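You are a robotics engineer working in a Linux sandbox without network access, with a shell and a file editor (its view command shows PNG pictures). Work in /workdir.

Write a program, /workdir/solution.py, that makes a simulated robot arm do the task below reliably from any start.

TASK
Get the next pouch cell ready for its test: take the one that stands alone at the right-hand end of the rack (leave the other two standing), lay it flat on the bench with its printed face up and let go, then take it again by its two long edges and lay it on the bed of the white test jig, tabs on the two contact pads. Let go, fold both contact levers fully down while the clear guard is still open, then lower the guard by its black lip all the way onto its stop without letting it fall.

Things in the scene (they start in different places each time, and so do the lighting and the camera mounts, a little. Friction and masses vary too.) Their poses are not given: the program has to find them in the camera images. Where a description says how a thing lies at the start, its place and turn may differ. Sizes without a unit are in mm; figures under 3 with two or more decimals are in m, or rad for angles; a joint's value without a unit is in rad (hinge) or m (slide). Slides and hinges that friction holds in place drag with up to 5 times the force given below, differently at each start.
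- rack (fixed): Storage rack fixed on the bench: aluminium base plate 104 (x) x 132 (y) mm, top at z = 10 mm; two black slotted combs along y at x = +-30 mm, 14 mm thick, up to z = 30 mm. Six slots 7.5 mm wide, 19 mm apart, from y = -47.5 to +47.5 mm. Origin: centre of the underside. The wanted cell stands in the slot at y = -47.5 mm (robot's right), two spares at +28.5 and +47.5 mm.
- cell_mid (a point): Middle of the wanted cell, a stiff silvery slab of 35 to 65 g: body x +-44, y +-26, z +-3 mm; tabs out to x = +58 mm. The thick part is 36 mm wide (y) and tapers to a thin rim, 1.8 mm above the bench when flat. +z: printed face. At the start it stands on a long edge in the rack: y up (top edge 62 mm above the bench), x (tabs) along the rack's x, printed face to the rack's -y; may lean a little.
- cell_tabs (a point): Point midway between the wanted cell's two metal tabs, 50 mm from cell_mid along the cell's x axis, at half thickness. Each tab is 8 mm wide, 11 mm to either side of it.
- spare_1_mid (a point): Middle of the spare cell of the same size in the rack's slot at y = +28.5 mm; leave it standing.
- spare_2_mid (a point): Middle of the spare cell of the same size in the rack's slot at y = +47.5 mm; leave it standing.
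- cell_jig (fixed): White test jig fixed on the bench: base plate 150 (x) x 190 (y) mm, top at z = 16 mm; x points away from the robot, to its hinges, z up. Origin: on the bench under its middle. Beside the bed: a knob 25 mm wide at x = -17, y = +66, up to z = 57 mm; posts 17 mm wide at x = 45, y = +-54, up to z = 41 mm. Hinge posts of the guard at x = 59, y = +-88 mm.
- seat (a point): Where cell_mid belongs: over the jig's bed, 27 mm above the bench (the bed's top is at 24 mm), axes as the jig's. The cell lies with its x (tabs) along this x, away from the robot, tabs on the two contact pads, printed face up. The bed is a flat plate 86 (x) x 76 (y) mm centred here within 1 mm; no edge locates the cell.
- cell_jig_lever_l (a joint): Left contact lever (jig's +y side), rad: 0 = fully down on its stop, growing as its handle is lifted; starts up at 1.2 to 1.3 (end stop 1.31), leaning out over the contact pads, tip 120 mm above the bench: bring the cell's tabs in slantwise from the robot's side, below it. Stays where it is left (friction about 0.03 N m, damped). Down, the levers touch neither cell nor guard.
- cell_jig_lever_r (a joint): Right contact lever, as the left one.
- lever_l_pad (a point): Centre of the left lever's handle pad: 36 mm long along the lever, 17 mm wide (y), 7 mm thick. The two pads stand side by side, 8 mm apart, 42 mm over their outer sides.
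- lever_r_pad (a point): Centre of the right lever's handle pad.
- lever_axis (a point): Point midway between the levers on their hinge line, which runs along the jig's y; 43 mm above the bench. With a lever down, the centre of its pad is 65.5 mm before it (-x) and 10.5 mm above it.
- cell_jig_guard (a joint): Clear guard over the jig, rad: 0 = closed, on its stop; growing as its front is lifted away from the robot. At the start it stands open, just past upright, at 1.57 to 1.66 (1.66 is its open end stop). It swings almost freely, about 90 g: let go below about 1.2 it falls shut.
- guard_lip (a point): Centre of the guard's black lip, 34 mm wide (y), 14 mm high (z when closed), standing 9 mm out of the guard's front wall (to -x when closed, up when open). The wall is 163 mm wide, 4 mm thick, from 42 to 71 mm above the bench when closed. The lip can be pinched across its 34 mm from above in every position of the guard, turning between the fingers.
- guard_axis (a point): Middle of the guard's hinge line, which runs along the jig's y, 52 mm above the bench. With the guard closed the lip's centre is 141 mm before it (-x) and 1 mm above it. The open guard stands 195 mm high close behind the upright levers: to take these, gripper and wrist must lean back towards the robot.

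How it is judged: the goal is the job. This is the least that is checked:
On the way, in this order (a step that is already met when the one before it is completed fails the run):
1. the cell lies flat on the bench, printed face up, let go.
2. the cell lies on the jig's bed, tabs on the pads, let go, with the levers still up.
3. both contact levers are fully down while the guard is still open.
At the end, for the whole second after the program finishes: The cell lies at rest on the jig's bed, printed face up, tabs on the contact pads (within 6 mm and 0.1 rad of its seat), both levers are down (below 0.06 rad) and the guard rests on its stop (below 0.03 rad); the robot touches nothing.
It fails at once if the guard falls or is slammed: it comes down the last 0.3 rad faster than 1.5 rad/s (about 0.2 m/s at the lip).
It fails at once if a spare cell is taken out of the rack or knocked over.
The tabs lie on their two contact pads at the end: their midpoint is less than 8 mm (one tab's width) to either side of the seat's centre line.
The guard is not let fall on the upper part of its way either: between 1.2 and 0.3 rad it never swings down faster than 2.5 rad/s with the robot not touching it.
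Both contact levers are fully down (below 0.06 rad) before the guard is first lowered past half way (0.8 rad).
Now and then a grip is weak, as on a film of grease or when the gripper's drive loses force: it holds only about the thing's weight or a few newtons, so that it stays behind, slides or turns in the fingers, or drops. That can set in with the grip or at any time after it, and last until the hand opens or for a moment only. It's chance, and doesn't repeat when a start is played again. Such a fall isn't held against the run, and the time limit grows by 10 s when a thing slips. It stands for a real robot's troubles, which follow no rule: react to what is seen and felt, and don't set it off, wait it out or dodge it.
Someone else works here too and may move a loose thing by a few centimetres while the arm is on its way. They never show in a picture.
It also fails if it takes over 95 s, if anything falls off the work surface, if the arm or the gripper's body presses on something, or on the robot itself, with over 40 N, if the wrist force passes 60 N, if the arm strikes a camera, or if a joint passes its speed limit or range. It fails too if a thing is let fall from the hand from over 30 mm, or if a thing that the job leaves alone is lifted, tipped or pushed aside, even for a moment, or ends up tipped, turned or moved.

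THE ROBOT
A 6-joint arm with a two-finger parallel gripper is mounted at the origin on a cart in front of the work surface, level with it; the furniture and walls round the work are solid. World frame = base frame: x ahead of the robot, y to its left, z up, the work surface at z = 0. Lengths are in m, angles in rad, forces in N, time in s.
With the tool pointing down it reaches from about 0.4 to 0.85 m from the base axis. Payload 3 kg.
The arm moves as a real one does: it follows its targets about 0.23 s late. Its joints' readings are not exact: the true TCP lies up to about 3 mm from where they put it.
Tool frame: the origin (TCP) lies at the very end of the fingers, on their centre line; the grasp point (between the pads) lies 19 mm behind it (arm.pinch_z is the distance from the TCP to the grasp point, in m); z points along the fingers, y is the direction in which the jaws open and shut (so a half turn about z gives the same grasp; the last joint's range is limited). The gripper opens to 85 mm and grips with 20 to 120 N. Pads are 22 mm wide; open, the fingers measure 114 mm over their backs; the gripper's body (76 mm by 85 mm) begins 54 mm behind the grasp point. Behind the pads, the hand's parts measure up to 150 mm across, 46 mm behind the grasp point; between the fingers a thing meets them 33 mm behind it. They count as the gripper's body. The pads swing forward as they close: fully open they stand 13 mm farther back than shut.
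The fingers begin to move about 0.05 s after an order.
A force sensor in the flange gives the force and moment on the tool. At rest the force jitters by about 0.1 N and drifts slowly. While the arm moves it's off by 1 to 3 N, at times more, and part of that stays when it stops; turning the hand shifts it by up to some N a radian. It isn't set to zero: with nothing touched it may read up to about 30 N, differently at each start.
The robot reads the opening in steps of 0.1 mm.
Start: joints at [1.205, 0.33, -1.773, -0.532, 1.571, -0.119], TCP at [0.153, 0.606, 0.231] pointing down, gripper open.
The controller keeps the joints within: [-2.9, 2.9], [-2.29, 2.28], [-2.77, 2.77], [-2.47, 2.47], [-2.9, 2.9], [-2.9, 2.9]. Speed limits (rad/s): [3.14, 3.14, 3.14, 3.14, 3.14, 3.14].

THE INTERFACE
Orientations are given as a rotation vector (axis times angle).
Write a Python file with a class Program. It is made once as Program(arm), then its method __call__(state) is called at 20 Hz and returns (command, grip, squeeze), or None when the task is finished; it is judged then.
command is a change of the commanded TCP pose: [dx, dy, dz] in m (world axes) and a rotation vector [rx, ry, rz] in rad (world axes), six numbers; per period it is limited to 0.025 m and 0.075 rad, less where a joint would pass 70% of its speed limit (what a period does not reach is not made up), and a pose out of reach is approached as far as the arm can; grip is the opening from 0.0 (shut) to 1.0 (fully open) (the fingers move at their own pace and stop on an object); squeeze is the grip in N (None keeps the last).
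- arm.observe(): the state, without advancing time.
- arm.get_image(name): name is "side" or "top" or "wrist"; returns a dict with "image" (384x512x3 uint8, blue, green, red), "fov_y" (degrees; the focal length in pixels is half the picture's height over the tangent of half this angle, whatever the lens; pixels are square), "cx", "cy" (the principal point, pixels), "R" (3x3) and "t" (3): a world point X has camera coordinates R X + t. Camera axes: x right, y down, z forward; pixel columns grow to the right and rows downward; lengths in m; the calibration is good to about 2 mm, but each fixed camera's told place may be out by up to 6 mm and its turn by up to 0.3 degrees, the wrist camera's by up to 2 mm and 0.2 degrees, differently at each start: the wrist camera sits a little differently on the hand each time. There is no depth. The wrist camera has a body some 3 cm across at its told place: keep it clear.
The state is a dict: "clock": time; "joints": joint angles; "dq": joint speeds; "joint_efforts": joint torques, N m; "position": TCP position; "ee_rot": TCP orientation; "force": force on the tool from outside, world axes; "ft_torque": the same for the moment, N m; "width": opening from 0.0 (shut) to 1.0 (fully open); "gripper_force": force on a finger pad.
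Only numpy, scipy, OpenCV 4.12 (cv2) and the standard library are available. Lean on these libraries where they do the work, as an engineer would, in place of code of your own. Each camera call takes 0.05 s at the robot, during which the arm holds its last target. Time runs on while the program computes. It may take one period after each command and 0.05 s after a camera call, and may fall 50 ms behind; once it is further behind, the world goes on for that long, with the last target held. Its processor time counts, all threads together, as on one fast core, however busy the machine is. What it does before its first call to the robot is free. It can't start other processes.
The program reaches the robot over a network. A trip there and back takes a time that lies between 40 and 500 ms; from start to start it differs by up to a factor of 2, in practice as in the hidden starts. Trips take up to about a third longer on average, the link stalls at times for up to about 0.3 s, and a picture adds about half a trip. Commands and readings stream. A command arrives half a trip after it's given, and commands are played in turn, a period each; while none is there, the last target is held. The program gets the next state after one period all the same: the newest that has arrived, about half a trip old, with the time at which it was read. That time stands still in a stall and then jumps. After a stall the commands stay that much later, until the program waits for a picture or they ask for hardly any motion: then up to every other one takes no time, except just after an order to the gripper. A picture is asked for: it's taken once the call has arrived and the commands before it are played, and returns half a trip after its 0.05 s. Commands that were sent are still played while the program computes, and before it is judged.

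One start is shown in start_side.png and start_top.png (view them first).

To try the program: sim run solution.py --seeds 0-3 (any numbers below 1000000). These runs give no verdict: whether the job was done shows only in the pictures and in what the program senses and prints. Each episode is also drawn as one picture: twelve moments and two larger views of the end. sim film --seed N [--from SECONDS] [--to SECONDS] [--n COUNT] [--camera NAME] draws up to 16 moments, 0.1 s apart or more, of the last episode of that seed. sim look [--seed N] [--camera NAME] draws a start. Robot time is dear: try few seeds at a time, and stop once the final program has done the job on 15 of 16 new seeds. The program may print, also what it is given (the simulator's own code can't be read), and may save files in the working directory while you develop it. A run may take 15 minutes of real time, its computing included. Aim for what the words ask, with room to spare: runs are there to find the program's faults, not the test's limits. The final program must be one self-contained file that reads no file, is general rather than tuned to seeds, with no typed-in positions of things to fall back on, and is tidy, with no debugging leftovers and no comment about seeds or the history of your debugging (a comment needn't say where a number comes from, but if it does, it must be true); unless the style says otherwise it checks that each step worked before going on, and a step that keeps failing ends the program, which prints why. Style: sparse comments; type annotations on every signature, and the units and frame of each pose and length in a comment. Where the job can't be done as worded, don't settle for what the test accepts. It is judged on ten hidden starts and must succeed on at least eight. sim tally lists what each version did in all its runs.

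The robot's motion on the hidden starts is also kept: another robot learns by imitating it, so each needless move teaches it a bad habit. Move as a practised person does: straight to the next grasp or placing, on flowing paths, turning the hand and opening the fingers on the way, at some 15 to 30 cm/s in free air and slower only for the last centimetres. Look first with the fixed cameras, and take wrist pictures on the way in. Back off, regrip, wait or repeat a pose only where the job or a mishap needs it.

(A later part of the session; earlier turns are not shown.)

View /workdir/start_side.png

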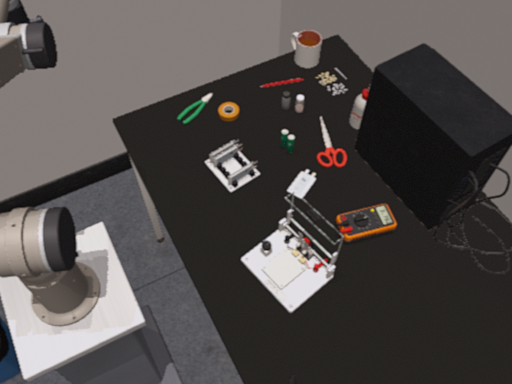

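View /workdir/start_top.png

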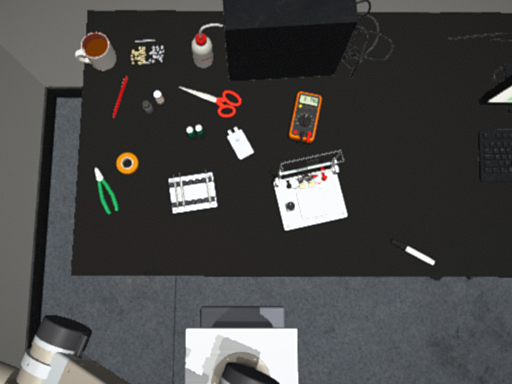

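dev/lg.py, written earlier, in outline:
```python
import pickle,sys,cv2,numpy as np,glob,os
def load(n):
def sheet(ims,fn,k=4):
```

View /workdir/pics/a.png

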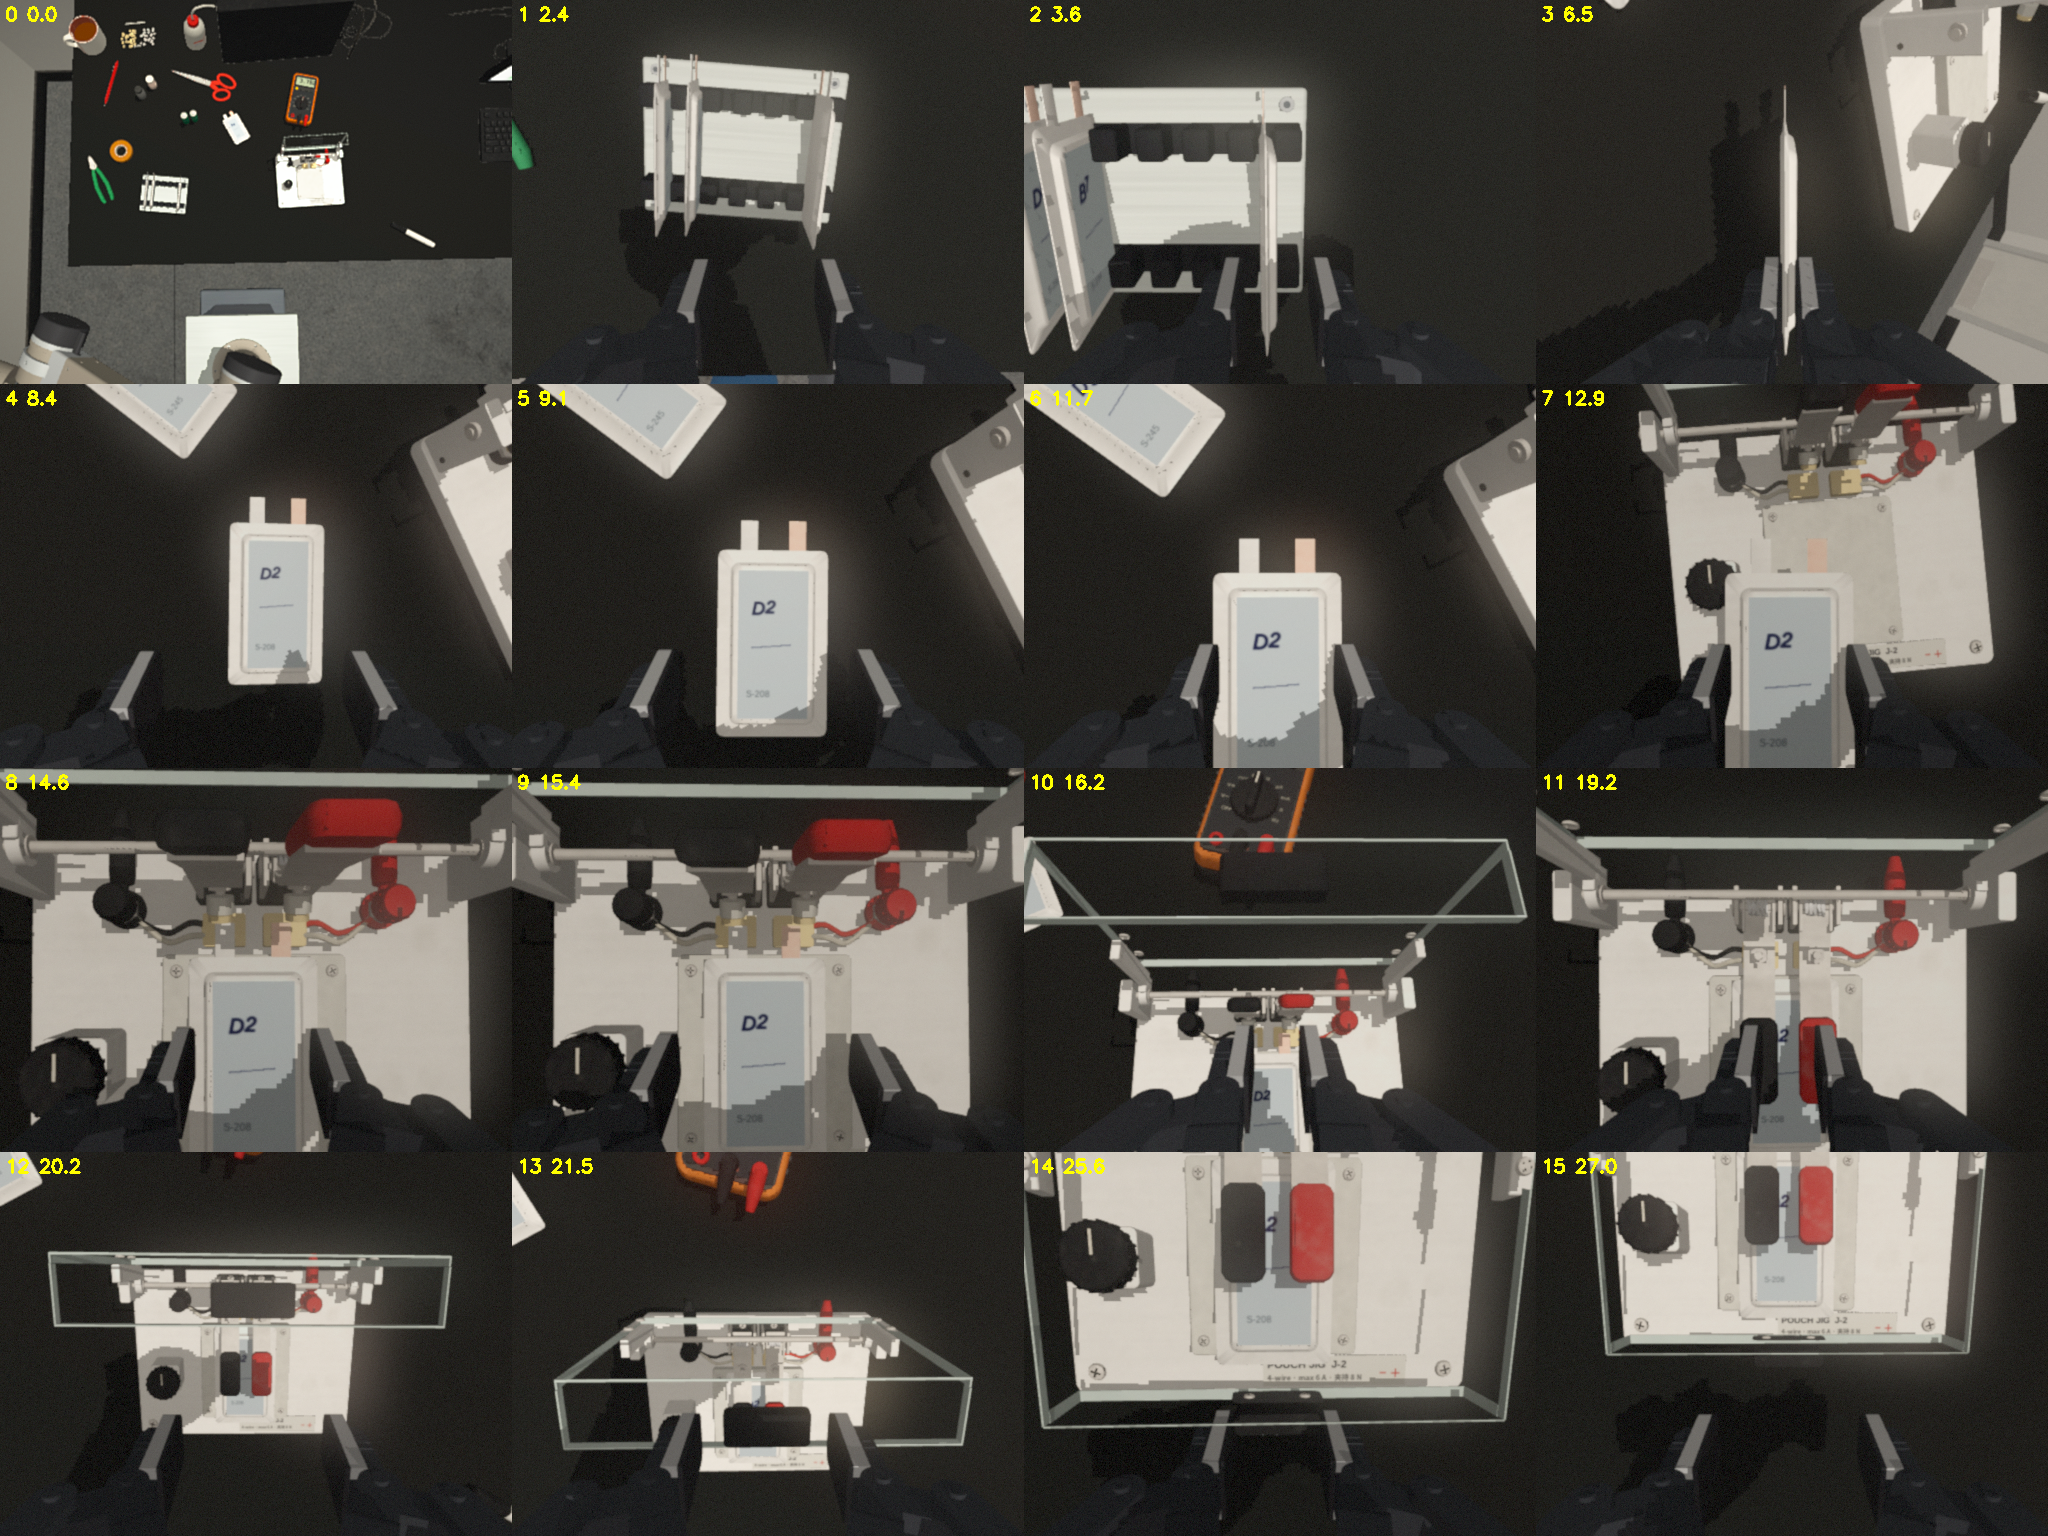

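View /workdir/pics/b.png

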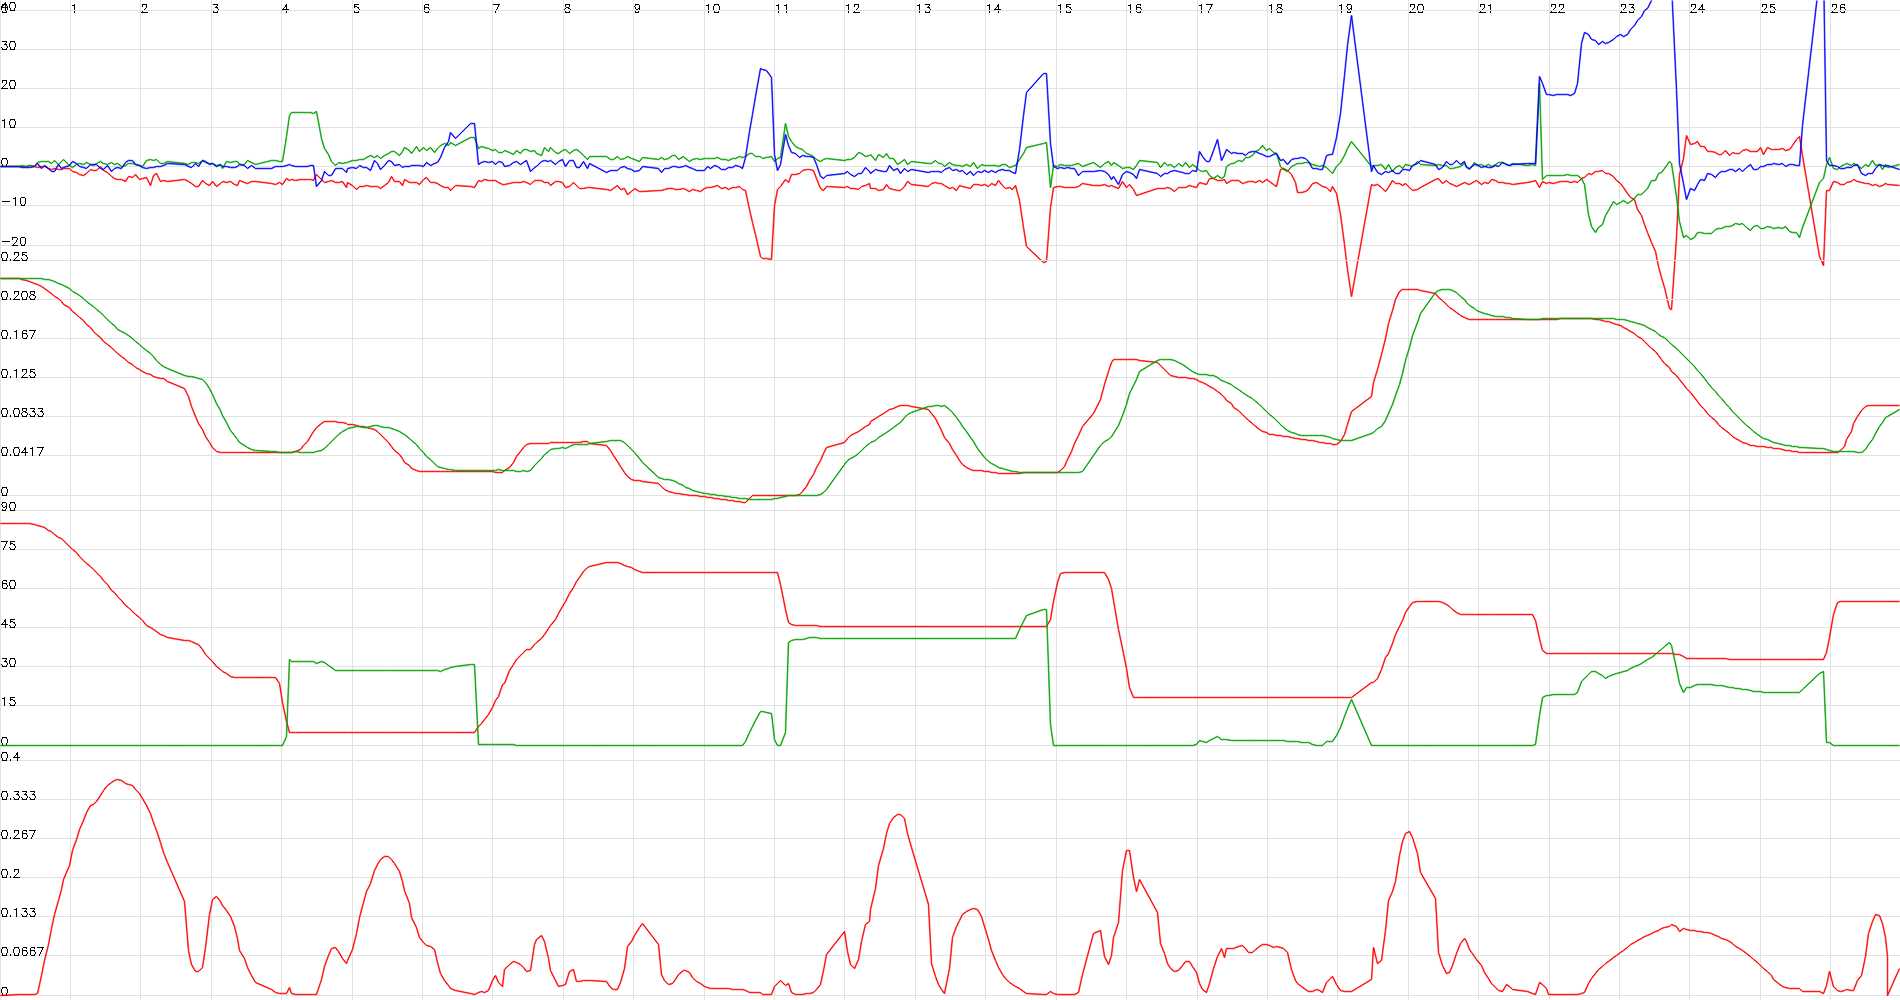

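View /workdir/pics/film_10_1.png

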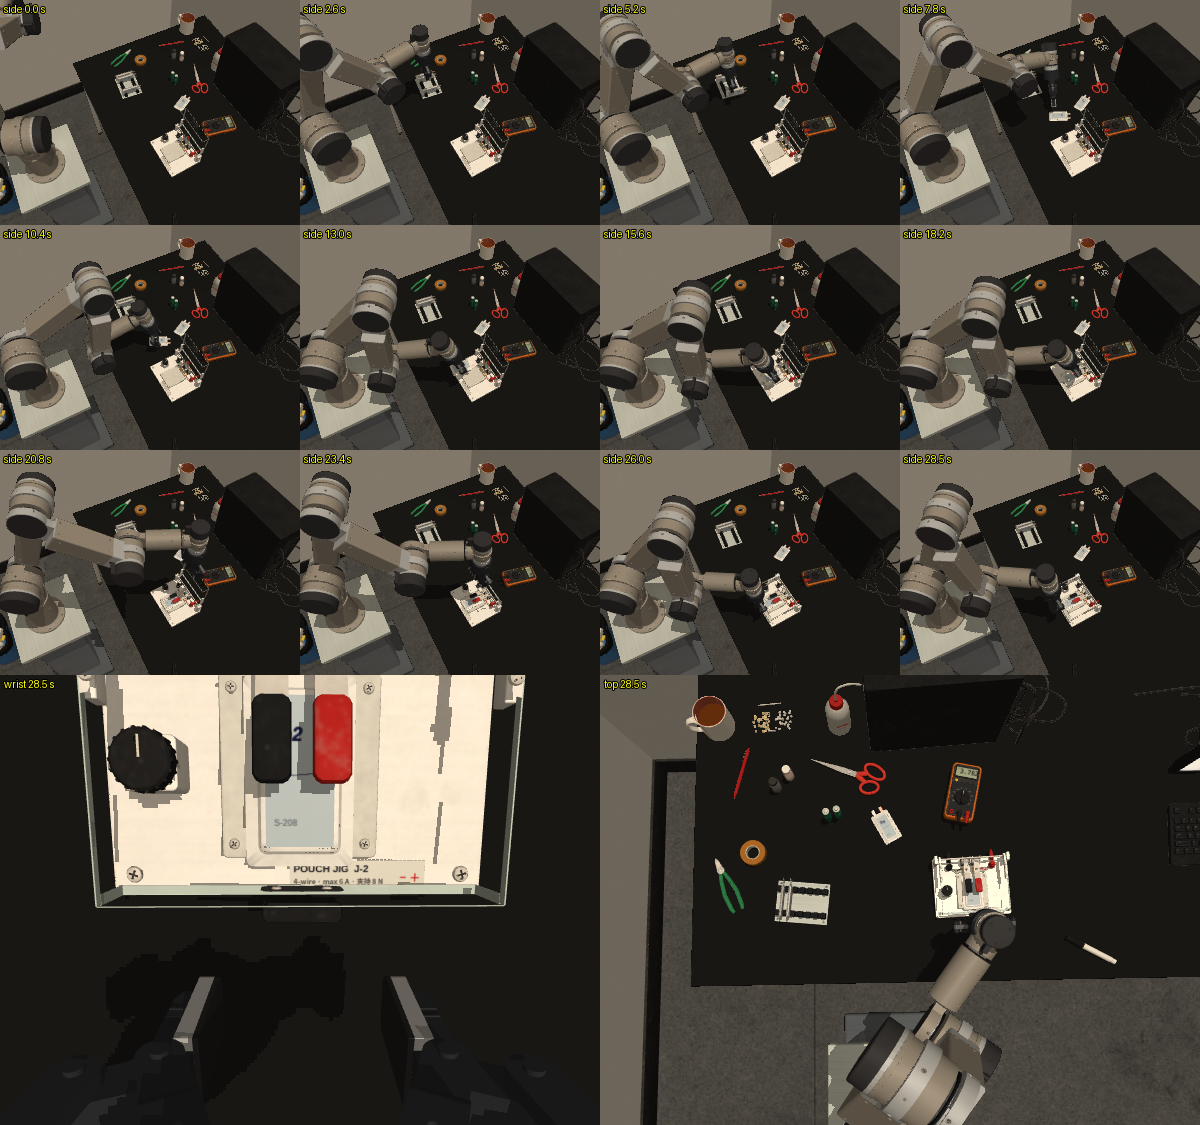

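```bash
cd /workdir; cat > dev/t.py <<'E'
import sys; sys.path.insert(0,'dev')
from lg import *
S,P=load(sys.argv[1])
F0=S[0][0]['force']
for a in sys.argv[2:]:
    lo,hi,k=map(float,a.split(','))
    for i,(st,T,Q) in enumerate(S):
        if lo<=st['clock']<=hi and i%k==0: print('%.2f'%st['clock'],(T[:3]*1000).round(1),((Q[:3]-T[:3])*1000).round(1),T[3:6].round(3),(Q[3:]-T[3:6]).round(3),(st['force']-F0).round(1),'%.1f %.1f %.1f dq%.2f'%(T[6]*1000,st['width']*85,st['gripper_force'],abs(st['dq']).max()))
    print()
E
python3 dev/t.py 165880197 3.4,10,3 10,11.8,1 13.9,15.1,1 18.3,19.6,1 21.4,26.2,2
```

```text
3.41 [475.  168.   44.8] [ 4.6  1.4 11.3] [-0.096 -0.     0.   ] [-0.006  0.008 -0.003] [-3.6  0.6  0.6] 26.0 26.0 0.0 dq0.26
3.58 [475.  168.   44.8] [2.2 0.8 3.9] [-0.096 -0.     0.   ] [-0.003  0.005 -0.001] [-3.7  1.   0.2] 26.0 26.0 0.0 dq0.07
3.92 [475.  168.   44.8] [0.5 0.4 0.9] [-0.096 -0.     0.   ] [-0.001  0.002 -0.001] [-4.5  1.5  0.1] -0.0 26.0 0.0 dq0.00
4.07 [475.  168.   44.8] [0.2 0.5 0.7] [-0.096 -0.     0.   ] [-0.     0.001 -0.001] [-3.1  7.6  0.3] -0.0 9.0 3.3 dq0.02
4.19 [475.  168.   45.8] [ 0.3  1.1 -0.1] [-0.096 -0.     0.   ] [ 0.     0.002 -0.002] [-3.4 13.8  0.1] -0.0 5.0 32.0 dq0.00
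4.37 [475.  168.   57.4] [  0.3   1.1 -11.6] [-0.096 -0.     0.   ] [ 0.     0.002 -0.002] [-3.3 13.7  0.1] -0.0 5.0 32.0 dq0.00
4.50 [475.  168.   72.3] [  0.3   1.1 -26.5] [-0.096 -0.     0.   ] [ 0.     0.002 -0.002] [-2.1 14.2 -5.2] -0.0 5.0 31.2 dq0.02
4.67 [476.7 163.8  78.5] [ -1.7   5.  -25.1] [-0.104 -0.     0.021] [ 0.008  0.    -0.023] [-3.7  3.  -2.2] -0.0 5.0 30.4 dq0.32
4.81 [484.2 144.6  77.3] [-10.1  24.  -12.8] [-0.139 -0.     0.119] [ 0.043 -0.002 -0.12 ] [-4.   1.2 -0.3] -0.0 5.0 28.6 dq0.30
4.94 [495.8 114.8  75.4] [-23.1  49.9  -4.8] [-0.193 -0.     0.271] [ 0.097 -0.007 -0.254] [-3.9  1.  -0.5] -0.0 5.0 28.6 dq0.33
5.11 [509.3  80.1  73.1] [-30.5  69.1  -0.4] [-0.256 -0.     0.448] [ 0.131 -0.008 -0.354] [-5.   1.8  0.3] -0.0 5.0 28.5 dq0.63
5.27 [522.6  46.1  70.9] [-32.8  77.6   2.4] [-0.318 -0.     0.621] [ 0.145 -0.007 -0.396] [-5.   2.8 -1.1] -0.0 5.0 28.5 dq0.84
5.41 [533.3  18.4  64.3] [-31.3  76.5   8.8] [-0.369 -0.     0.762] [ 0.14  -0.005 -0.392] [-5.7  2.  -0.7] -0.0 5.0 28.6 dq1.10
5.57 [539.4   2.8  51.8] [-23.9  57.7  18.6] [-0.397 -0.     0.842] [ 0.103 -0.007 -0.296] [-2.4  3.9  1.4] -0.0 5.0 28.6 dq1.23
5.72 [540.1   1.2  38.4] [-13.2  30.6  27.2] [-0.4  -0.    0.85] [ 0.054 -0.006 -0.158] [-4.9  3.8 -0.2] -0.0 5.0 28.6 dq1.01
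5.85 [540.1   1.2  28. ] [-6.3 12.8 29.7] [-0.4  -0.    0.85] [ 0.023 -0.005 -0.067] [-3.9  3.4  0.3] -0.0 5.0 28.7 dq0.52
6.02 [540.1   1.2  25. ] [-2.3  3.3 19.8] [-0.4  -0.    0.85] [ 0.007 -0.002 -0.018] [-3.3  4.8  0.1] -0.0 5.0 28.7 dq0.25
6.17 [540.1   1.2  25. ] [-2.7  0.8  8.1] [-0.4  -0.    0.85] [ 0.003 -0.007 -0.001] [-4.   3.5  0.9] -0.0 5.0 28.7 dq0.15
6.32 [540.1   1.2  25. ] [-1.2  0.2  2.9] [-0.4  -0.    0.85] [ 0.002 -0.003  0.001] [-5.3  5.9  4.9] -0.0 4.9 28.7 dq0.06
6.47 [540.2   1.5  25. ] [-0.4  0.   1.6] [-0.4  -0.    0.85] [ 0.003 -0.     0.002] [-4.9  5.4  7.3] 7.4 4.8 30.1 dq0.02
6.79 [542.    5.7  24.8] [-2.  -4.2  1.1] [-0.4  -0.    0.85] [ 0.003 -0.     0.002] [-3.5  4.6  0.6] 12.6 7.0 0.1 dq0.01
6.93 [544.9  12.6  24.6] [ -4.7 -11.    1. ] [-0.4  -0.    0.85] [0.002 0.001 0.002] [-3.7  4.6  1. ] 20.9 11.6 0.2 dq0.04
7.08 [547.7  19.3  24.3] [ -3.9 -17.2   2.4] [-0.4  -0.    0.85] [-0.002  0.008 -0.   ] [-4.2  3.6  1.3] 29.2 18.4 0.1 dq0.12
7.24 [549.3  23.8  29.4] [ -4.  -16.1  -3.6] [-0.4   -0.     0.833] [-0.004  0.004  0.018] [-4.3  3.6  0.3] 34.7 28.6 0.1 dq0.15
7.39 [549.3  26.   46.2] [ -1.9 -10.4 -20.7] [-0.4    0.003  0.771] [-0.001 -0.     0.079] [-4.2  3.4  0.6] 37.9 34.4 0.0 dq0.10
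7.53 [548.6  25.5  54.4] [ -0.8  -4.3 -28. ] [-0.4    0.038  0.668] [-0.004 -0.039  0.169] [-4.6  4.  -1.2] 42.4 36.7 0.0 dq0.15
7.68 [547.2  22.4  54.9] [  2.3   4.4 -15.6] [-0.4    0.103  0.529] [ 0.002 -0.101  0.263] [-3.5  2.9  1.4] 48.1 40.9 0.0 dq0.50
7.83 [545.6  18.8  55.3] [ 4.1 11.5 -7.4] [-0.4    0.182  0.36 ] [ 0.006 -0.158  0.354] [-4.7  4.9  1.7] 55.1 45.9 0.0 dq1.18
7.99 [544.   15.2  55.8] [ 5.4 13.5 -5.8] [-0.4    0.26   0.194] [ 0.005 -0.182  0.388] [-4.1  4.1  1.9] 62.0 53.2 0.0 dq1.87
8.14 [542.7  12.3  56.2] [ 8.  13.5 -2.6] [-0.4    0.321  0.063] [ 0.004 -0.173  0.37 ] [-4.2  4.1  1.6] 67.4 60.2 0.0 dq2.11
8.29 [542.1  11.   56.4] [ 8.1 11.4 -2.4] [-0.4    0.349  0.001] [ 0.004 -0.134  0.281] [-5.7  2.9  1.2] 69.9 66.4 0.0 dq2.09
8.62 [544.2   8.9  52.2] [2.5 8.1 5.3] [-0.404  0.35  -0.   ] [ 0.012 -0.026  0.062] [-5.9  2.6 -1.4] 69.6 70.0 0.0 dq0.59
8.77 [552.3   0.8  36. ] [-6.4 15.5 22.4] [-0.42  0.35 -0.  ] [ 0.029 -0.013  0.037] [-4.9  2.7 -0.9] 68.0 69.8 0.0 dq0.21
8.92 [560.4  -7.4  19.8] [-16.3  19.9  32.9] [-0.437  0.35  -0.   ] [ 0.041 -0.015  0.033] [-7.   2.7 -0.4] 66.4 68.3 0.0 dq0.22
9.07 [562.5  -9.6  15.5] [-13.5  14.6  23.8] [-0.441  0.35  -0.   ] [ 0.032 -0.017  0.033] [-6.2  1.3 -0.9] 66.0 66.6 0.0 dq0.35
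9.40 [562.8  -9.8   9. ] [-1.8  3.1  8.6] [-0.441  0.35  -0.   ] [ 0.012 -0.015  0.032] [-6.2  2.3 -1.4] 66.0 66.0 0.0 dq0.08
9.55 [563.  -10.1   2.5] [-0.6  2.1 12.9] [-0.442  0.35  -0.   ] [ 0.009 -0.013  0.031] [-5.6  2.8 -0. ] 66.0 66.0 0.0 dq0.08
9.70 [563.  -10.1   1. ] [0.1 1.5 9.2] [-0.442  0.35  -0.   ] [ 0.006 -0.013  0.03 ] [-5.5  2.5  0.1] 66.0 66.0 0.0 dq0.15
9.84 [563.  -10.1  -0.5] [0.3 1.2 5.5] [-0.442  0.35  -0.   ] [ 0.005 -0.013  0.03 ] [-5.9  1.9 -0.4] 66.0 66.0 0.0 dq0.09
10.00 [563.  -10.1  -2. ] [0.5 1.1 4. ] [-0.442  0.35  -0.   ] [ 0.005 -0.013  0.03 ] [-5.7  2.  -1. ] 66.0 66.0 0.0 dq0.05

10.00 [563.  -10.1  -2. ] [0.5 1.1 4. ] [-0.442  0.35  -0.   ] [ 0.005 -0.013  0.03 ] [-5.7  2.  -1. ] 66.0 66.0 0.0 dq0.05
10.05 [563.  -10.1  -2.5] [0.5 1.1 3.9] [-0.442  0.35  -0.   ] [ 0.005 -0.013  0.03 ] [-5.2  2.2  0. ] 66.0 66.0 0.0 dq0.04
10.09 [563.  -10.1  -3. ] [0.5 1.1 3.9] [-0.442  0.35  -0.   ] [ 0.005 -0.013  0.03 ] [-5.2  2.  -0.4] 66.0 66.0 0.0 dq0.04
10.15 [563.  -10.1  -3.5] [0.6 1.1 3.7] [-0.442  0.35  -0.   ] [ 0.005 -0.013  0.03 ] [-5.2  2.   0.2] 66.0 66.0 0.0 dq0.04
10.19 [563.  -10.1  -4. ] [0.6 1.  3.8] [-0.442  0.35  -0.   ] [ 0.005 -0.013  0.03 ] [-4.8  2.4 -0. ] 66.0 66.0 0.0 dq0.04
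10.25 [563.  -10.1  -4.5] [0.6 1.  3.6] [-0.442  0.35  -0.   ] [ 0.005 -0.013  0.03 ] [-5.5  1.8 -0.6] 66.0 66.0 0.0 dq0.03
10.30 [563.  -10.1  -5. ] [0.6 1.  3.6] [-0.442  0.35  -0.   ] [ 0.005 -0.013  0.03 ] [-5.2  1.9 -0.7] 66.0 66.0 0.0 dq0.04
10.35 [563.  -10.1  -5.5] [0.6 1.  3.6] [-0.442  0.35  -0.   ] [ 0.005 -0.013  0.03 ] [-5.7  1.6 -0.1] 66.0 66.0 0.0 dq0.04
10.40 [563.  -10.1  -6. ] [0.6 1.  3.6] [-0.442  0.35  -0.   ] [ 0.005 -0.013  0.03 ] [-5.4  2.  -0.3] 66.0 66.0 0.0 dq0.03
10.44 [563.  -10.1  -6.5] [0.6 1.  3.7] [-0.442  0.35  -0.   ] [ 0.005 -0.013  0.03 ] [-5.3  2.1  0.4] 66.0 66.0 0.0 dq0.03
10.50 [563.  -10.1  -7. ] [0.6 1.  3.6] [-0.442  0.35  -0.   ] [ 0.005 -0.013  0.03 ] [-5.1  2.6  0.1] 66.0 66.0 0.0 dq0.04
10.54 [563.  -10.1  -7.5] [0.6 1.  3.7] [-0.442  0.35  -0.   ] [ 0.005 -0.013  0.03 ] [-5.8  2.4 -0.6] 66.0 66.0 0.0 dq0.04
10.58 [563.  -10.1  -7.5] [0.6 1.  3.3] [-0.442  0.35  -0.   ] [ 0.005 -0.012  0.03 ] [-6.1  2.6  2.4] 66.0 66.0 1.5 dq0.03
10.65 [562.5  -9.8  -4.1] [ 1.3  0.8 -0.4] [-0.442  0.35  -0.   ] [ 0.004 -0.011  0.029] [-10.8   3.3   9. ] 66.0 66.0 4.7 dq0.03
10.69 [562.   -9.6  -0.7] [ 1.9  0.6 -4. ] [-0.442  0.35   0.   ] [ 0.004 -0.011  0.029] [-14.3   3.3  13.2] 66.0 66.0 7.0 dq0.03
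10.73 [562.   -9.6  -0.7] [ 2.   0.6 -4.1] [-0.442  0.35   0.   ] [ 0.004 -0.01   0.029] [-17.4   2.5  17.9] 66.0 66.0 9.2 dq0.03
10.80 [562.   -9.6  -0.7] [ 2.2  0.7 -4.3] [-0.442  0.35   0.   ] [ 0.004 -0.009  0.028] [-23.    2.5  25. ] 66.0 66.0 12.7 dq0.03
10.83 [562.   -9.6  -0.7] [ 2.2  0.7 -4.3] [-0.442  0.35   0.   ] [ 0.004 -0.009  0.028] [-23.5   2.1  24.8] 66.0 66.0 12.8 dq0.01
10.89 [562.   -9.6  -0.7] [ 2.2  0.7 -4.3] [-0.442  0.35   0.   ] [ 0.004 -0.009  0.028] [-23.4   2.4  24.6] 0.0 66.0 12.5 dq0.00
10.95 [562.   -9.6  -0.7] [ 2.2  0.7 -4.2] [-0.442  0.35   0.   ] [ 0.004 -0.009  0.028] [-23.7   2.5  22.7] 0.0 66.0 12.0 dq0.02
11.00 [562.   -9.6  -0.7] [ 2.5  0.6 -3.6] [-0.442  0.35   0.   ] [ 0.004 -0.007  0.028] [-9.8  1.3  3.1] 0.0 66.0 2.0 dq0.03
11.04 [562.   -9.6  -0.7] [ 2.9  0.6 -2.9] [-0.442  0.35   0.   ] [ 0.004 -0.006  0.027] [-5.7  2.2 -1. ] 0.0 66.0 0.0 dq0.03
11.08 [562.   -9.6  -0.7] [ 3.3  0.6 -1.9] [-0.442  0.35   0.   ] [ 0.004 -0.005  0.027] [-5.1  2.3  0.6] 0.0 61.4 0.0 dq0.05
11.15 [562.   -9.6  -0.7] [ 3.1  0.8 -0.9] [-0.442  0.35   0.   ] [ 0.003 -0.005  0.026] [-3.2 11.1  8.1] 0.0 51.8 4.8 dq0.06
11.20 [562.   -9.6  -0.7] [3.3 0.7 0.1] [-0.442  0.35   0.   ] [ 0.003 -0.004  0.026] [-4.1  7.7  5.3] 0.0 46.8 39.3 dq0.03
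11.24 [562.   -9.6  -0.7] [3.1 0.7 0.2] [-0.442  0.35   0.   ] [ 0.003 -0.005  0.026] [-2.   6.4  3.7] 0.0 46.0 40.2 dq0.03
11.29 [562.   -9.6  -0.7] [3.1 0.7 0.3] [-0.442  0.35   0.   ] [ 0.003 -0.005  0.026] [-2.   5.3  3.3] 0.0 45.9 40.3 dq0.01
11.35 [562.   -9.6   0.5] [ 3.   0.7 -0.9] [-0.442  0.35   0.   ] [ 0.003 -0.005  0.026] [-1.8  4.7  2.4] 0.0 45.8 40.4 dq0.00
11.40 [562.   -9.6   3.8] [ 3.   0.7 -4.1] [-0.442  0.35   0.   ] [ 0.003 -0.005  0.026] [-1.1  4.4  2.9] 0.0 45.8 40.5 dq0.01
11.45 [562.   -9.6   8.7] [ 2.8  0.7 -9.1] [-0.442  0.35   0.   ] [ 0.003 -0.006  0.027] [-0.8  3.3  2.6] 0.0 45.8 40.7 dq0.01
11.50 [562.   -9.6  14.9] [  2.7   0.7 -15.2] [-0.442  0.35   0.   ] [ 0.003 -0.006  0.027] [-0.8  3.1  2.7] 0.0 45.6 41.0 dq0.01
11.55 [562.   -9.6  21.9] [  2.5   0.7 -22.2] [-0.442  0.35   0.   ] [ 0.003 -0.007  0.027] [-0.9  2.6  2.4] 0.0 45.6 41.3 dq0.02
11.59 [562.   -9.6  29.3] [  2.2   0.7 -29.5] [-0.442  0.35   0.   ] [ 0.003 -0.008  0.027] [-3.   1.8  0.5] 0.0 45.6 41.3 dq0.06
11.65 [562.   -9.6  36.8] [  1.3   0.8 -36.3] [-0.442  0.35   0.   ] [ 0.003 -0.011  0.029] [-5.5  1.4 -2.5] 0.0 45.5 40.9 dq0.13
11.70 [562.   -9.6  43.8] [  0.9   0.9 -41.3] [-0.442  0.35   0.   ] [ 0.004 -0.012  0.029] [-6.2  1.9 -3. ] 0.0 45.5 40.9 dq0.21
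11.74 [561.3 -11.1  50.3] [  1.5   2.3 -44.9] [-0.438  0.35   0.   ] [-0.    -0.012  0.029] [-5.1  2.1 -2.3] 0.0 45.5 40.9 dq0.28

13.93 [ 526.9 -207.8   25.8] [-15.1  -1.1  18.7] [0.047 0.35  0.   ] [-0.005 -0.018  0.027] [-4.8  0.6 -1.4] 0.0 45.5 40.9 dq0.37
13.98 [ 526.9 -207.8   25.3] [-11.7  -1.5  14.4] [0.047 0.35  0.   ] [-0.003 -0.018  0.026] [-4.5  0.4 -0.9] 0.0 45.5 40.9 dq0.31
14.03 [ 526.9 -207.8   24.8] [-8.9 -1.6 11.1] [0.047 0.35  0.   ] [-0.002 -0.018  0.026] [-5.1  0.3 -1.5] 0.0 45.5 40.9 dq0.26
14.08 [ 526.9 -207.8   24.3] [-6.4 -1.5  8.7] [0.047 0.35  0.   ] [-0.001 -0.016  0.027] [-4.2  0.3 -0.9] 0.0 45.5 40.9 dq0.21
14.13 [ 526.9 -207.8   23.8] [-4.4 -1.1  7.1] [0.047 0.35  0.   ] [-0.    -0.015  0.027] [-4.8  0.3 -1.5] 0.0 45.5 40.9 dq0.16
14.18 [ 526.9 -207.8   23.3] [-2.9 -0.6  5.9] [0.047 0.35  0.   ] [ 0.001 -0.014  0.027] [-3.4 -0.  -0.9] 0.0 45.5 40.9 dq0.12
14.23 [ 526.9 -207.8   22.8] [-1.9 -0.2  5.1] [0.047 0.35  0.   ] [ 0.002 -0.013  0.027] [-4.8  0.6 -0.8] 0.0 45.5 40.9 dq0.09
14.28 [ 526.9 -207.8   22.3] [-1.2  0.2  4.7] [0.047 0.35  0.   ] [ 0.003 -0.013  0.028] [-5.6  0.5 -0.9] 0.0 45.5 40.9 dq0.08
14.33 [ 526.9 -207.8   22.3] [-0.5  0.6  3.7] [0.047 0.35  0.   ] [ 0.003 -0.012  0.028] [-5.3 -0.2 -0.9] 0.0 45.5 40.9 dq0.06
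14.38 [ 526.9 -207.8   22.3] [-0.1  0.8  3. ] [0.047 0.35  0.   ] [ 0.004 -0.012  0.028] [-5.7  0.  -1.4] 0.0 45.5 40.9 dq0.05
14.43 [ 526.9 -207.8   22.3] [0.1 1.  2.5] [0.047 0.35  0.   ] [ 0.004 -0.012  0.028] [-4.8  0.3 -1.7] 0.0 45.5 40.9 dq0.05
14.48 [ 526.9 -207.8   23. ] [0.3 1.  1.2] [0.047 0.35  0.   ] [ 0.005 -0.012  0.029] [-8.8  1.9  4.4] 0.0 45.5 44.1 dq0.04
14.53 [ 526.9 -207.8   23.6] [0.5 0.9 0.4] [0.047 0.35  0.   ] [ 0.005 -0.011  0.03 ] [-15.5   3.5  13.1] 0.0 45.5 47.2 dq0.04
14.58 [ 526.9 -207.8   23.6] [0.6 0.9 0.3] [0.047 0.35  0.   ] [ 0.005 -0.01   0.03 ] [-20.3   4.8  18.9] 66.0 45.5 49.6 dq0.03
14.82 [ 526.9 -207.8   23.6] [0.7 0.9 0.3] [0.047 0.35  0.   ] [ 0.006 -0.01   0.031] [-24.4   5.9  23.8] 66.0 45.5 51.9 dq0.00
14.86 [ 526.9 -207.8   23.6] [0.7 0.9 0.3] [0.047 0.35  0.   ] [ 0.006 -0.01   0.031] [-24.2   6.2  23.8] 66.0 45.5 51.9 dq0.00
14.92 [ 526.9 -207.8   23.6] [0.6 0.6 0.2] [0.047 0.35  0.   ] [ 0.005 -0.01   0.032] [-10.3  -5.2   6. ] 66.0 47.9 8.0 dq0.08
14.97 [ 526.9 -207.8   23.6] [0.5 0.5 0.1] [0.047 0.35  0.   ] [ 0.006 -0.011  0.033] [-5.2  0.3  0.2] 66.0 55.0 0.0 dq0.00
15.02 [ 526.9 -207.8   23.6] [0.5 0.6 0.1] [0.047 0.35  0.   ] [ 0.006 -0.011  0.033] [-5.   0.1 -0.4] 66.0 62.2 0.0 dq0.00
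15.07 [ 526.4 -207.8   25.5] [ 0.9  0.6 -1.8] [0.047 0.35  0.   ] [ 0.006 -0.011  0.033] [-5.1  0.4 -0.2] 66.0 65.8 0.0 dq0.00

18.34 [ 536.8 -207.3   61.2] [0.2 1.4 5.2] [0.047 0.323 0.   ] [-0.001  0.012  0.024] [-2.  -0.   1.9] 18.0 18.0 1.2 dq0.23
18.39 [ 536.8 -207.3   60.6] [-0.1  1.4  4.6] [0.047 0.323 0.   ] [0.    0.004 0.025] [-4.1  0.5  2.1] 18.0 18.0 1.2 dq0.17
18.43 [ 536.8 -207.3   60. ] [-0.2  1.3  4.4] [0.047 0.323 0.   ] [ 0.001 -0.001  0.026] [-6.7  0.9  2. ] 18.0 18.0 1.2 dq0.13
18.48 [ 536.8 -207.3   59.4] [-0.2  1.3  4.3] [0.047 0.323 0.   ] [ 0.002 -0.005  0.027] [-6.5  0.9  2.3] 18.0 18.0 1.1 dq0.08
18.54 [ 536.8 -207.3   58.8] [-0.1  1.2  4.4] [0.047 0.323 0.   ] [ 0.002 -0.008  0.028] [-6.3  1.2  2.1] 18.0 18.0 1.0 dq0.04
18.58 [ 536.8 -207.3   58.2] [0.2 1.1 4.9] [0.047 0.323 0.   ] [ 0.003 -0.009  0.029] [-5.8  1.1  1.3] 18.0 18.0 0.9 dq0.02
18.63 [ 536.8 -207.3   57.6] [0.5 0.9 5.6] [0.047 0.323 0.   ] [ 0.004 -0.009  0.03 ] [-4.3  0.7 -0.5] 18.0 18.0 0.0 dq0.02
18.69 [ 536.8 -207.3   57. ] [0.8 0.7 6.4] [0.047 0.323 0.   ] [ 0.004 -0.009  0.031] [-4.1  0.2 -0.5] 18.0 18.0 0.0 dq0.01
18.74 [ 536.8 -207.3   56.4] [1.1 0.5 7.2] [0.047 0.323 0.   ] [ 0.005 -0.008  0.032] [-4.5  0.  -0.8] 18.0 18.0 0.0 dq0.01
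18.78 [ 536.8 -207.3   55.8] [1.3 0.5 7.7] [0.047 0.323 0.   ] [ 0.005 -0.008  0.032] [-5.   0.4 -0.6] 18.0 18.0 0.0 dq0.03
18.83 [ 536.8 -207.3   55.2] [1.1 0.5 7.3] [0.047 0.323 0.   ] [ 0.005 -0.01   0.032] [-5.3 -0.3  2.8] 18.0 18.0 1.2 dq0.05
18.89 [ 536.8 -207.3   54.6] [0.7 0.6 6.3] [0.047 0.323 0.   ] [ 0.004 -0.012  0.031] [-6.2 -1.3  3. ] 18.0 18.0 1.3 dq0.06
18.93 [ 536.8 -207.3   54. ] [0.5 0.6 5.9] [0.047 0.323 0.   ] [ 0.004 -0.014  0.03 ] [-5.2 -1.6  3. ] 18.0 18.0 1.3 dq0.06
18.98 [ 536.8 -207.3   53.4] [0.4 0.5 5.4] [0.047 0.323 0.   ] [ 0.004 -0.014  0.03 ] [-6.9  0.   7.6] 18.0 18.0 3.7 dq0.08
19.03 [ 536.6 -207.3   56.7] [0.7 0.4 1.8] [0.047 0.321 0.   ] [ 0.004 -0.011  0.031] [-12.3   1.1  13.7] 18.9 18.0 6.5 dq0.05
19.09 [ 536.  -207.3   64.8] [ 1.5  0.3 -6.8] [0.047 0.317 0.   ] [ 0.004 -0.006  0.031] [-19.8   3.   23.2] 21.1 18.0 10.8 dq0.05
19.14 [ 535.2 -207.4   75.5] [  2.4   0.3 -17.6] [0.047 0.311 0.   ] [0.004 0.    0.032] [-26.4   4.6  31. ] 24.0 18.0 14.1 dq0.05
19.19 [ 534.4 -207.4   88.9] [  3.2   0.3 -31.3] [0.047 0.301 0.   ] [0.004 0.011 0.032] [-33.    6.5  38.5] 27.5 18.0 17.4 dq0.05
19.48 [ 533.7 -207.5  104.8] [  4.5  -1.2 -39.9] [0.047 0.284 0.   ] [0.004 0.022 0.034] [-4.6  0.1 -1.2] 31.3 24.0 0.0 dq0.28
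19.50 [ 533.5 -207.5  119.6] [  5.   -1.4 -52.7] [0.047 0.264 0.   ] [0.004 0.043 0.034] [-4.7  0.4  0.3] 34.5 24.0 0.0 dq0.26
19.57 [ 533.6 -207.5  133.9] [  4.6  -0.7 -63.4] [0.047 0.24  0.   ] [0.004 0.065 0.033] [-4.6  0.3 -1.4] 37.5 25.4 0.0 dq0.21

21.48 [ 603.2 -204.2  187.1] [1.4 0.4 0.8] [0.047 0.    0.   ] [ 0.004 -0.01   0.03 ] [-4.4  0.8  0.5] -0.0 50.0 0.0 dq0.01
21.76 [ 603.2 -204.2  187.1] [ 0.8  0.7 -0.2] [0.047 0.    0.   ] [ 0.004 -0.011  0.029] [-3.8  0.6  0.9] -0.0 50.0 0.0 dq0.00
21.86 [ 603.2 -204.2  187.1] [1.3 1.6 0.1] [0.047 0.    0.   ] [ 0.005 -0.01   0.029] [-5.4 21.3 23.1] -0.0 40.7 11.2 dq0.05
21.96 [ 603.2 -204.2  187.1] [1.6 0.7 0.8] [0.047 0.    0.   ] [ 0.005 -0.008  0.033] [-4.3 -2.2 18.3] -0.0 34.9 19.0 dq0.01
22.06 [ 603.  -204.2  187.1] [1.8 0.7 0.8] [0.047 0.    0.   ] [ 0.005 -0.009  0.033] [-4.2 -2.2 18.2] -0.0 34.9 19.2 dq0.00
22.16 [ 601.5 -204.3  187.3] [3.3 0.8 0.6] [0.047 0.001 0.   ] [ 0.005 -0.01   0.033] [-3.9 -2.2 18.5] -0.0 34.9 19.2 dq0.00
22.26 [ 598.7 -204.4  187.5] [6.1 0.9 0.4] [0.047 0.003 0.   ] [ 0.005 -0.011  0.033] [-3.8 -2.  18.4] -0.0 34.9 19.2 dq0.00
22.36 [ 594.6 -204.6  187.6] [10.2  1.1  0.2] [0.047 0.006 0.   ] [ 0.005 -0.014  0.033] [-3.8 -2.3 18.7] -0.0 34.9 19.2 dq0.00
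22.46 [ 589.4 -204.9  187.7] [15.4  1.4  0. ] [0.047 0.009 0.   ] [ 0.005 -0.016  0.034] [-3.  -3.1 31.5] -0.0 34.9 24.1 dq0.07
22.56 [ 583.1 -205.2  187.5] [20.4  1.9  0.3] [0.047 0.013 0.   ] [ 0.005 -0.018  0.036] [ -1.8 -12.3  33.7] -0.0 34.9 27.0 dq0.11
22.66 [ 575.8 -205.5  186.9] [24.3  2.2  1. ] [0.047 0.018 0.   ] [ 0.004 -0.022  0.039] [ -1.3 -16.7  32.1] -0.0 34.9 28.2 dq0.16
22.76 [ 567.7 -205.9  185.8] [27.8  2.3  2.1] [0.047 0.023 0.   ] [ 0.003 -0.026  0.04 ] [ -1.  -14.8  32.1] -0.0 34.9 26.4 dq0.20
22.85 [ 559.  -206.3  184.1] [31.4  2.4  3.6] [0.047 0.029 0.   ] [ 0.003 -0.029  0.041] [ -1.7 -11.1  31.6] -0.0 34.9 26.2 dq0.23
22.96 [ 549.8 -206.7  181.6] [33.6  2.5  5.6] [0.047 0.036 0.   ] [ 0.003 -0.032  0.042] [-3.5 -9.7 33.1] -0.0 34.9 27.2 dq0.28
23.05 [ 540.2 -207.1  178.3] [36.4  2.6  8.1] [0.047 0.042 0.   ] [ 0.003 -0.034  0.042] [-5.4 -8.7 33.2] -0.0 34.9 28.0 dq0.31
23.16 [ 530.5 -207.6  174.1] [37.2  2.7 10.8] [0.047 0.049 0.   ] [ 0.004 -0.035  0.042] [-7.8 -9.  35.1] -0.0 34.9 29.3 dq0.35
23.26 [ 520.8 -208.1  168.9] [38.1  2.7 13.8] [0.047 0.056 0.   ] [ 0.004 -0.037  0.042] [-10.9  -7.1  37.3] -0.0 34.9 30.6 dq0.37
23.35 [ 511.4 -208.5  162.9] [39.   2.8 17.1] [0.047 0.064 0.   ] [ 0.004 -0.039  0.041] [-14.8  -6.3  39.8] -0.0 34.9 31.8 dq0.39
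23.45 [ 502.3 -208.9  156.1] [38.4  2.7 20.3] [0.047 0.071 0.   ] [ 0.005 -0.04   0.041] [-19.4  -3.6  42.6] -0.0 34.9 33.4 dq0.40
23.56 [ 493.8 -209.3  148.5] [36.3  2.6 22.8] [0.047 0.079 0.   ] [ 0.005 -0.041  0.041] [-25.6  -1.7  45.2] -0.0 34.9 35.7 dq0.41
23.63 [ 486.  -209.7  140.3] [36.8  2.6 26.8] [0.047 0.086 0.   ] [ 0.006 -0.044  0.041] [-30.9  -0.4  48.3] -0.0 34.9 37.6 dq0.43
23.74 [ 478.9 -210.   131.5] [33.2  2.4 28.4] [0.047 0.094 0.   ] [ 0.006 -0.045  0.041] [-36.4   0.8  46.7] -0.0 34.9 38.2 dq0.46
23.85 [ 472.7 -210.3  122.5] [29.4  2.7 30.6] [0.047 0.101 0.   ] [ 0.006 -0.044  0.04 ] [ -1.9 -14.    0.9] -0.0 34.6 23.5 dq0.49
23.95 [ 467.4 -210.5  113.3] [26.3  2.  32.4] [0.047 0.108 0.   ] [ 0.005 -0.044  0.042] [  7.9 -17.6  -8.3] -0.0 33.1 21.9 dq0.55
24.06 [ 463.  -210.7  104.1] [22.9  1.7 32.7] [0.047 0.114 0.   ] [ 0.004 -0.042  0.041] [  5.8 -18.1  -6.1] -0.0 33.0 22.7 dq0.57
24.15 [ 459.4 -210.9   95.2] [20.4  1.6 33.7] [0.047 0.121 0.   ] [ 0.004 -0.041  0.041] [  5.3 -16.7  -3.2] -0.0 33.0 23.1 dq0.59
24.25 [ 456.7 -211.    86.7] [17.3  1.4 33.4] [0.047 0.127 0.   ] [ 0.005 -0.04   0.042] [  3.9 -17.   -1.7] -0.0 33.0 23.2 dq0.59
24.36 [ 454.6 -211.1   78.8] [14.   1.3 31.6] [0.047 0.132 0.   ] [ 0.005 -0.037  0.042] [  3.5 -16.1  -2.7] -0.0 33.0 22.9 dq0.59
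24.44 [ 453.2 -211.2   71.6] [11.9  1.2 31.3] [0.047 0.137 0.   ] [ 0.005 -0.037  0.042] [  3.2 -15.8  -1.1] -0.0 33.0 22.6 dq0.57
24.56 [ 452.3 -211.2   65.3] [ 8.9  1.  27.6] [0.047 0.141 0.   ] [ 0.005 -0.034  0.042] [  2.9 -15.3  -0.7] -0.0 32.9 22.1 dq0.54
24.65 [ 451.7 -211.3   60. ] [ 7.1  0.9 25.4] [0.047 0.144 0.   ] [ 0.005 -0.032  0.042] [  3.5 -14.6  -1.2] -0.0 32.9 21.7 dq0.49
24.75 [ 451.4 -211.3   55.9] [ 5.5  0.8 22. ] [0.047 0.147 0.   ] [ 0.005 -0.029  0.042] [  4.2 -14.6  -1.3] -0.0 32.9 21.3 dq0.44
24.86 [ 451.3 -211.3   53.1] [ 4.2  0.8 17.6] [0.047 0.149 0.   ] [ 0.005 -0.026  0.042] [  3.8 -16.3   0.5] -0.0 32.9 20.8 dq0.38
24.96 [ 451.2 -211.3   51.6] [ 3.3  0.7 13.3] [0.047 0.15  0.   ] [ 0.005 -0.023  0.042] [  3.9 -15.1  -0.8] -0.0 32.9 20.4 dq0.31
25.05 [ 451.2 -211.3   51.4] [2.8 0.7 9.1] [0.047 0.15  0.   ] [ 0.005 -0.02   0.042] [  3.2 -15.7   0.1] -0.0 32.9 20.2 dq0.25
25.16 [ 451.2 -211.3   50.2] [2.4 0.7 6.4] [0.047 0.15  0.   ] [ 0.005 -0.018  0.042] [  4.3 -15.6   0.6] -0.0 32.9 20.2 dq0.17
25.26 [ 451.2 -211.3   49. ] [2.3 0.7 5.4] [0.047 0.15  0.   ] [ 0.005 -0.016  0.042] [  4.4 -15.4   0.7] -0.0 32.9 20.2 dq0.09
25.36 [ 451.2 -211.3   47.8] [2.2 0.7 5.2] [0.047 0.15  0.   ] [ 0.005 -0.015  0.042] [  4.3 -15.3   0. ] -0.0 32.9 20.1 dq0.06
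25.46 [ 451.2 -211.3   46.6] [2.1 0.7 5.3] [0.047 0.15  0.   ] [ 0.005 -0.015  0.042] [  5.3 -16.7   0.6] -0.0 32.9 20.1 dq0.05
25.56 [ 451.2 -211.3   45.4] [2.  0.7 5.3] [0.047 0.15  0.   ] [ 0.005 -0.015  0.042] [  7.8 -18.    0.4] -0.0 32.9 20.1 dq0.06
25.84 [ 451.2 -211.3   45.4] [2.5 0.3 3.9] [0.047 0.15  0.   ] [ 0.005 -0.011  0.046] [-23.   -4.   48.5] 55.0 32.9 27.2 dq0.04
25.94 [ 451.2 -211.3   45.4] [2.3 0.7 3. ] [0.047 0.15  0.   ] [ 0.005 -0.011  0.044] [-6.2  0.6  1.5] 55.0 35.4 1.0 dq0.08
26.04 [ 451.2 -211.3   45.4] [2.2 2.3 1.2] [0.047 0.15  0.   ] [ 0.005 -0.011  0.038] [-3.9 -0.6  0.2] 55.0 49.8 0.0 dq0.03
26.14 [ 450.7 -211.3   47.2] [ 2.8  2.7 -1.1] [0.047 0.15  0.   ] [ 0.008 -0.01   0.036] [-4.7  0.  -0.6] 55.0 55.0 0.0 dq0.03
```

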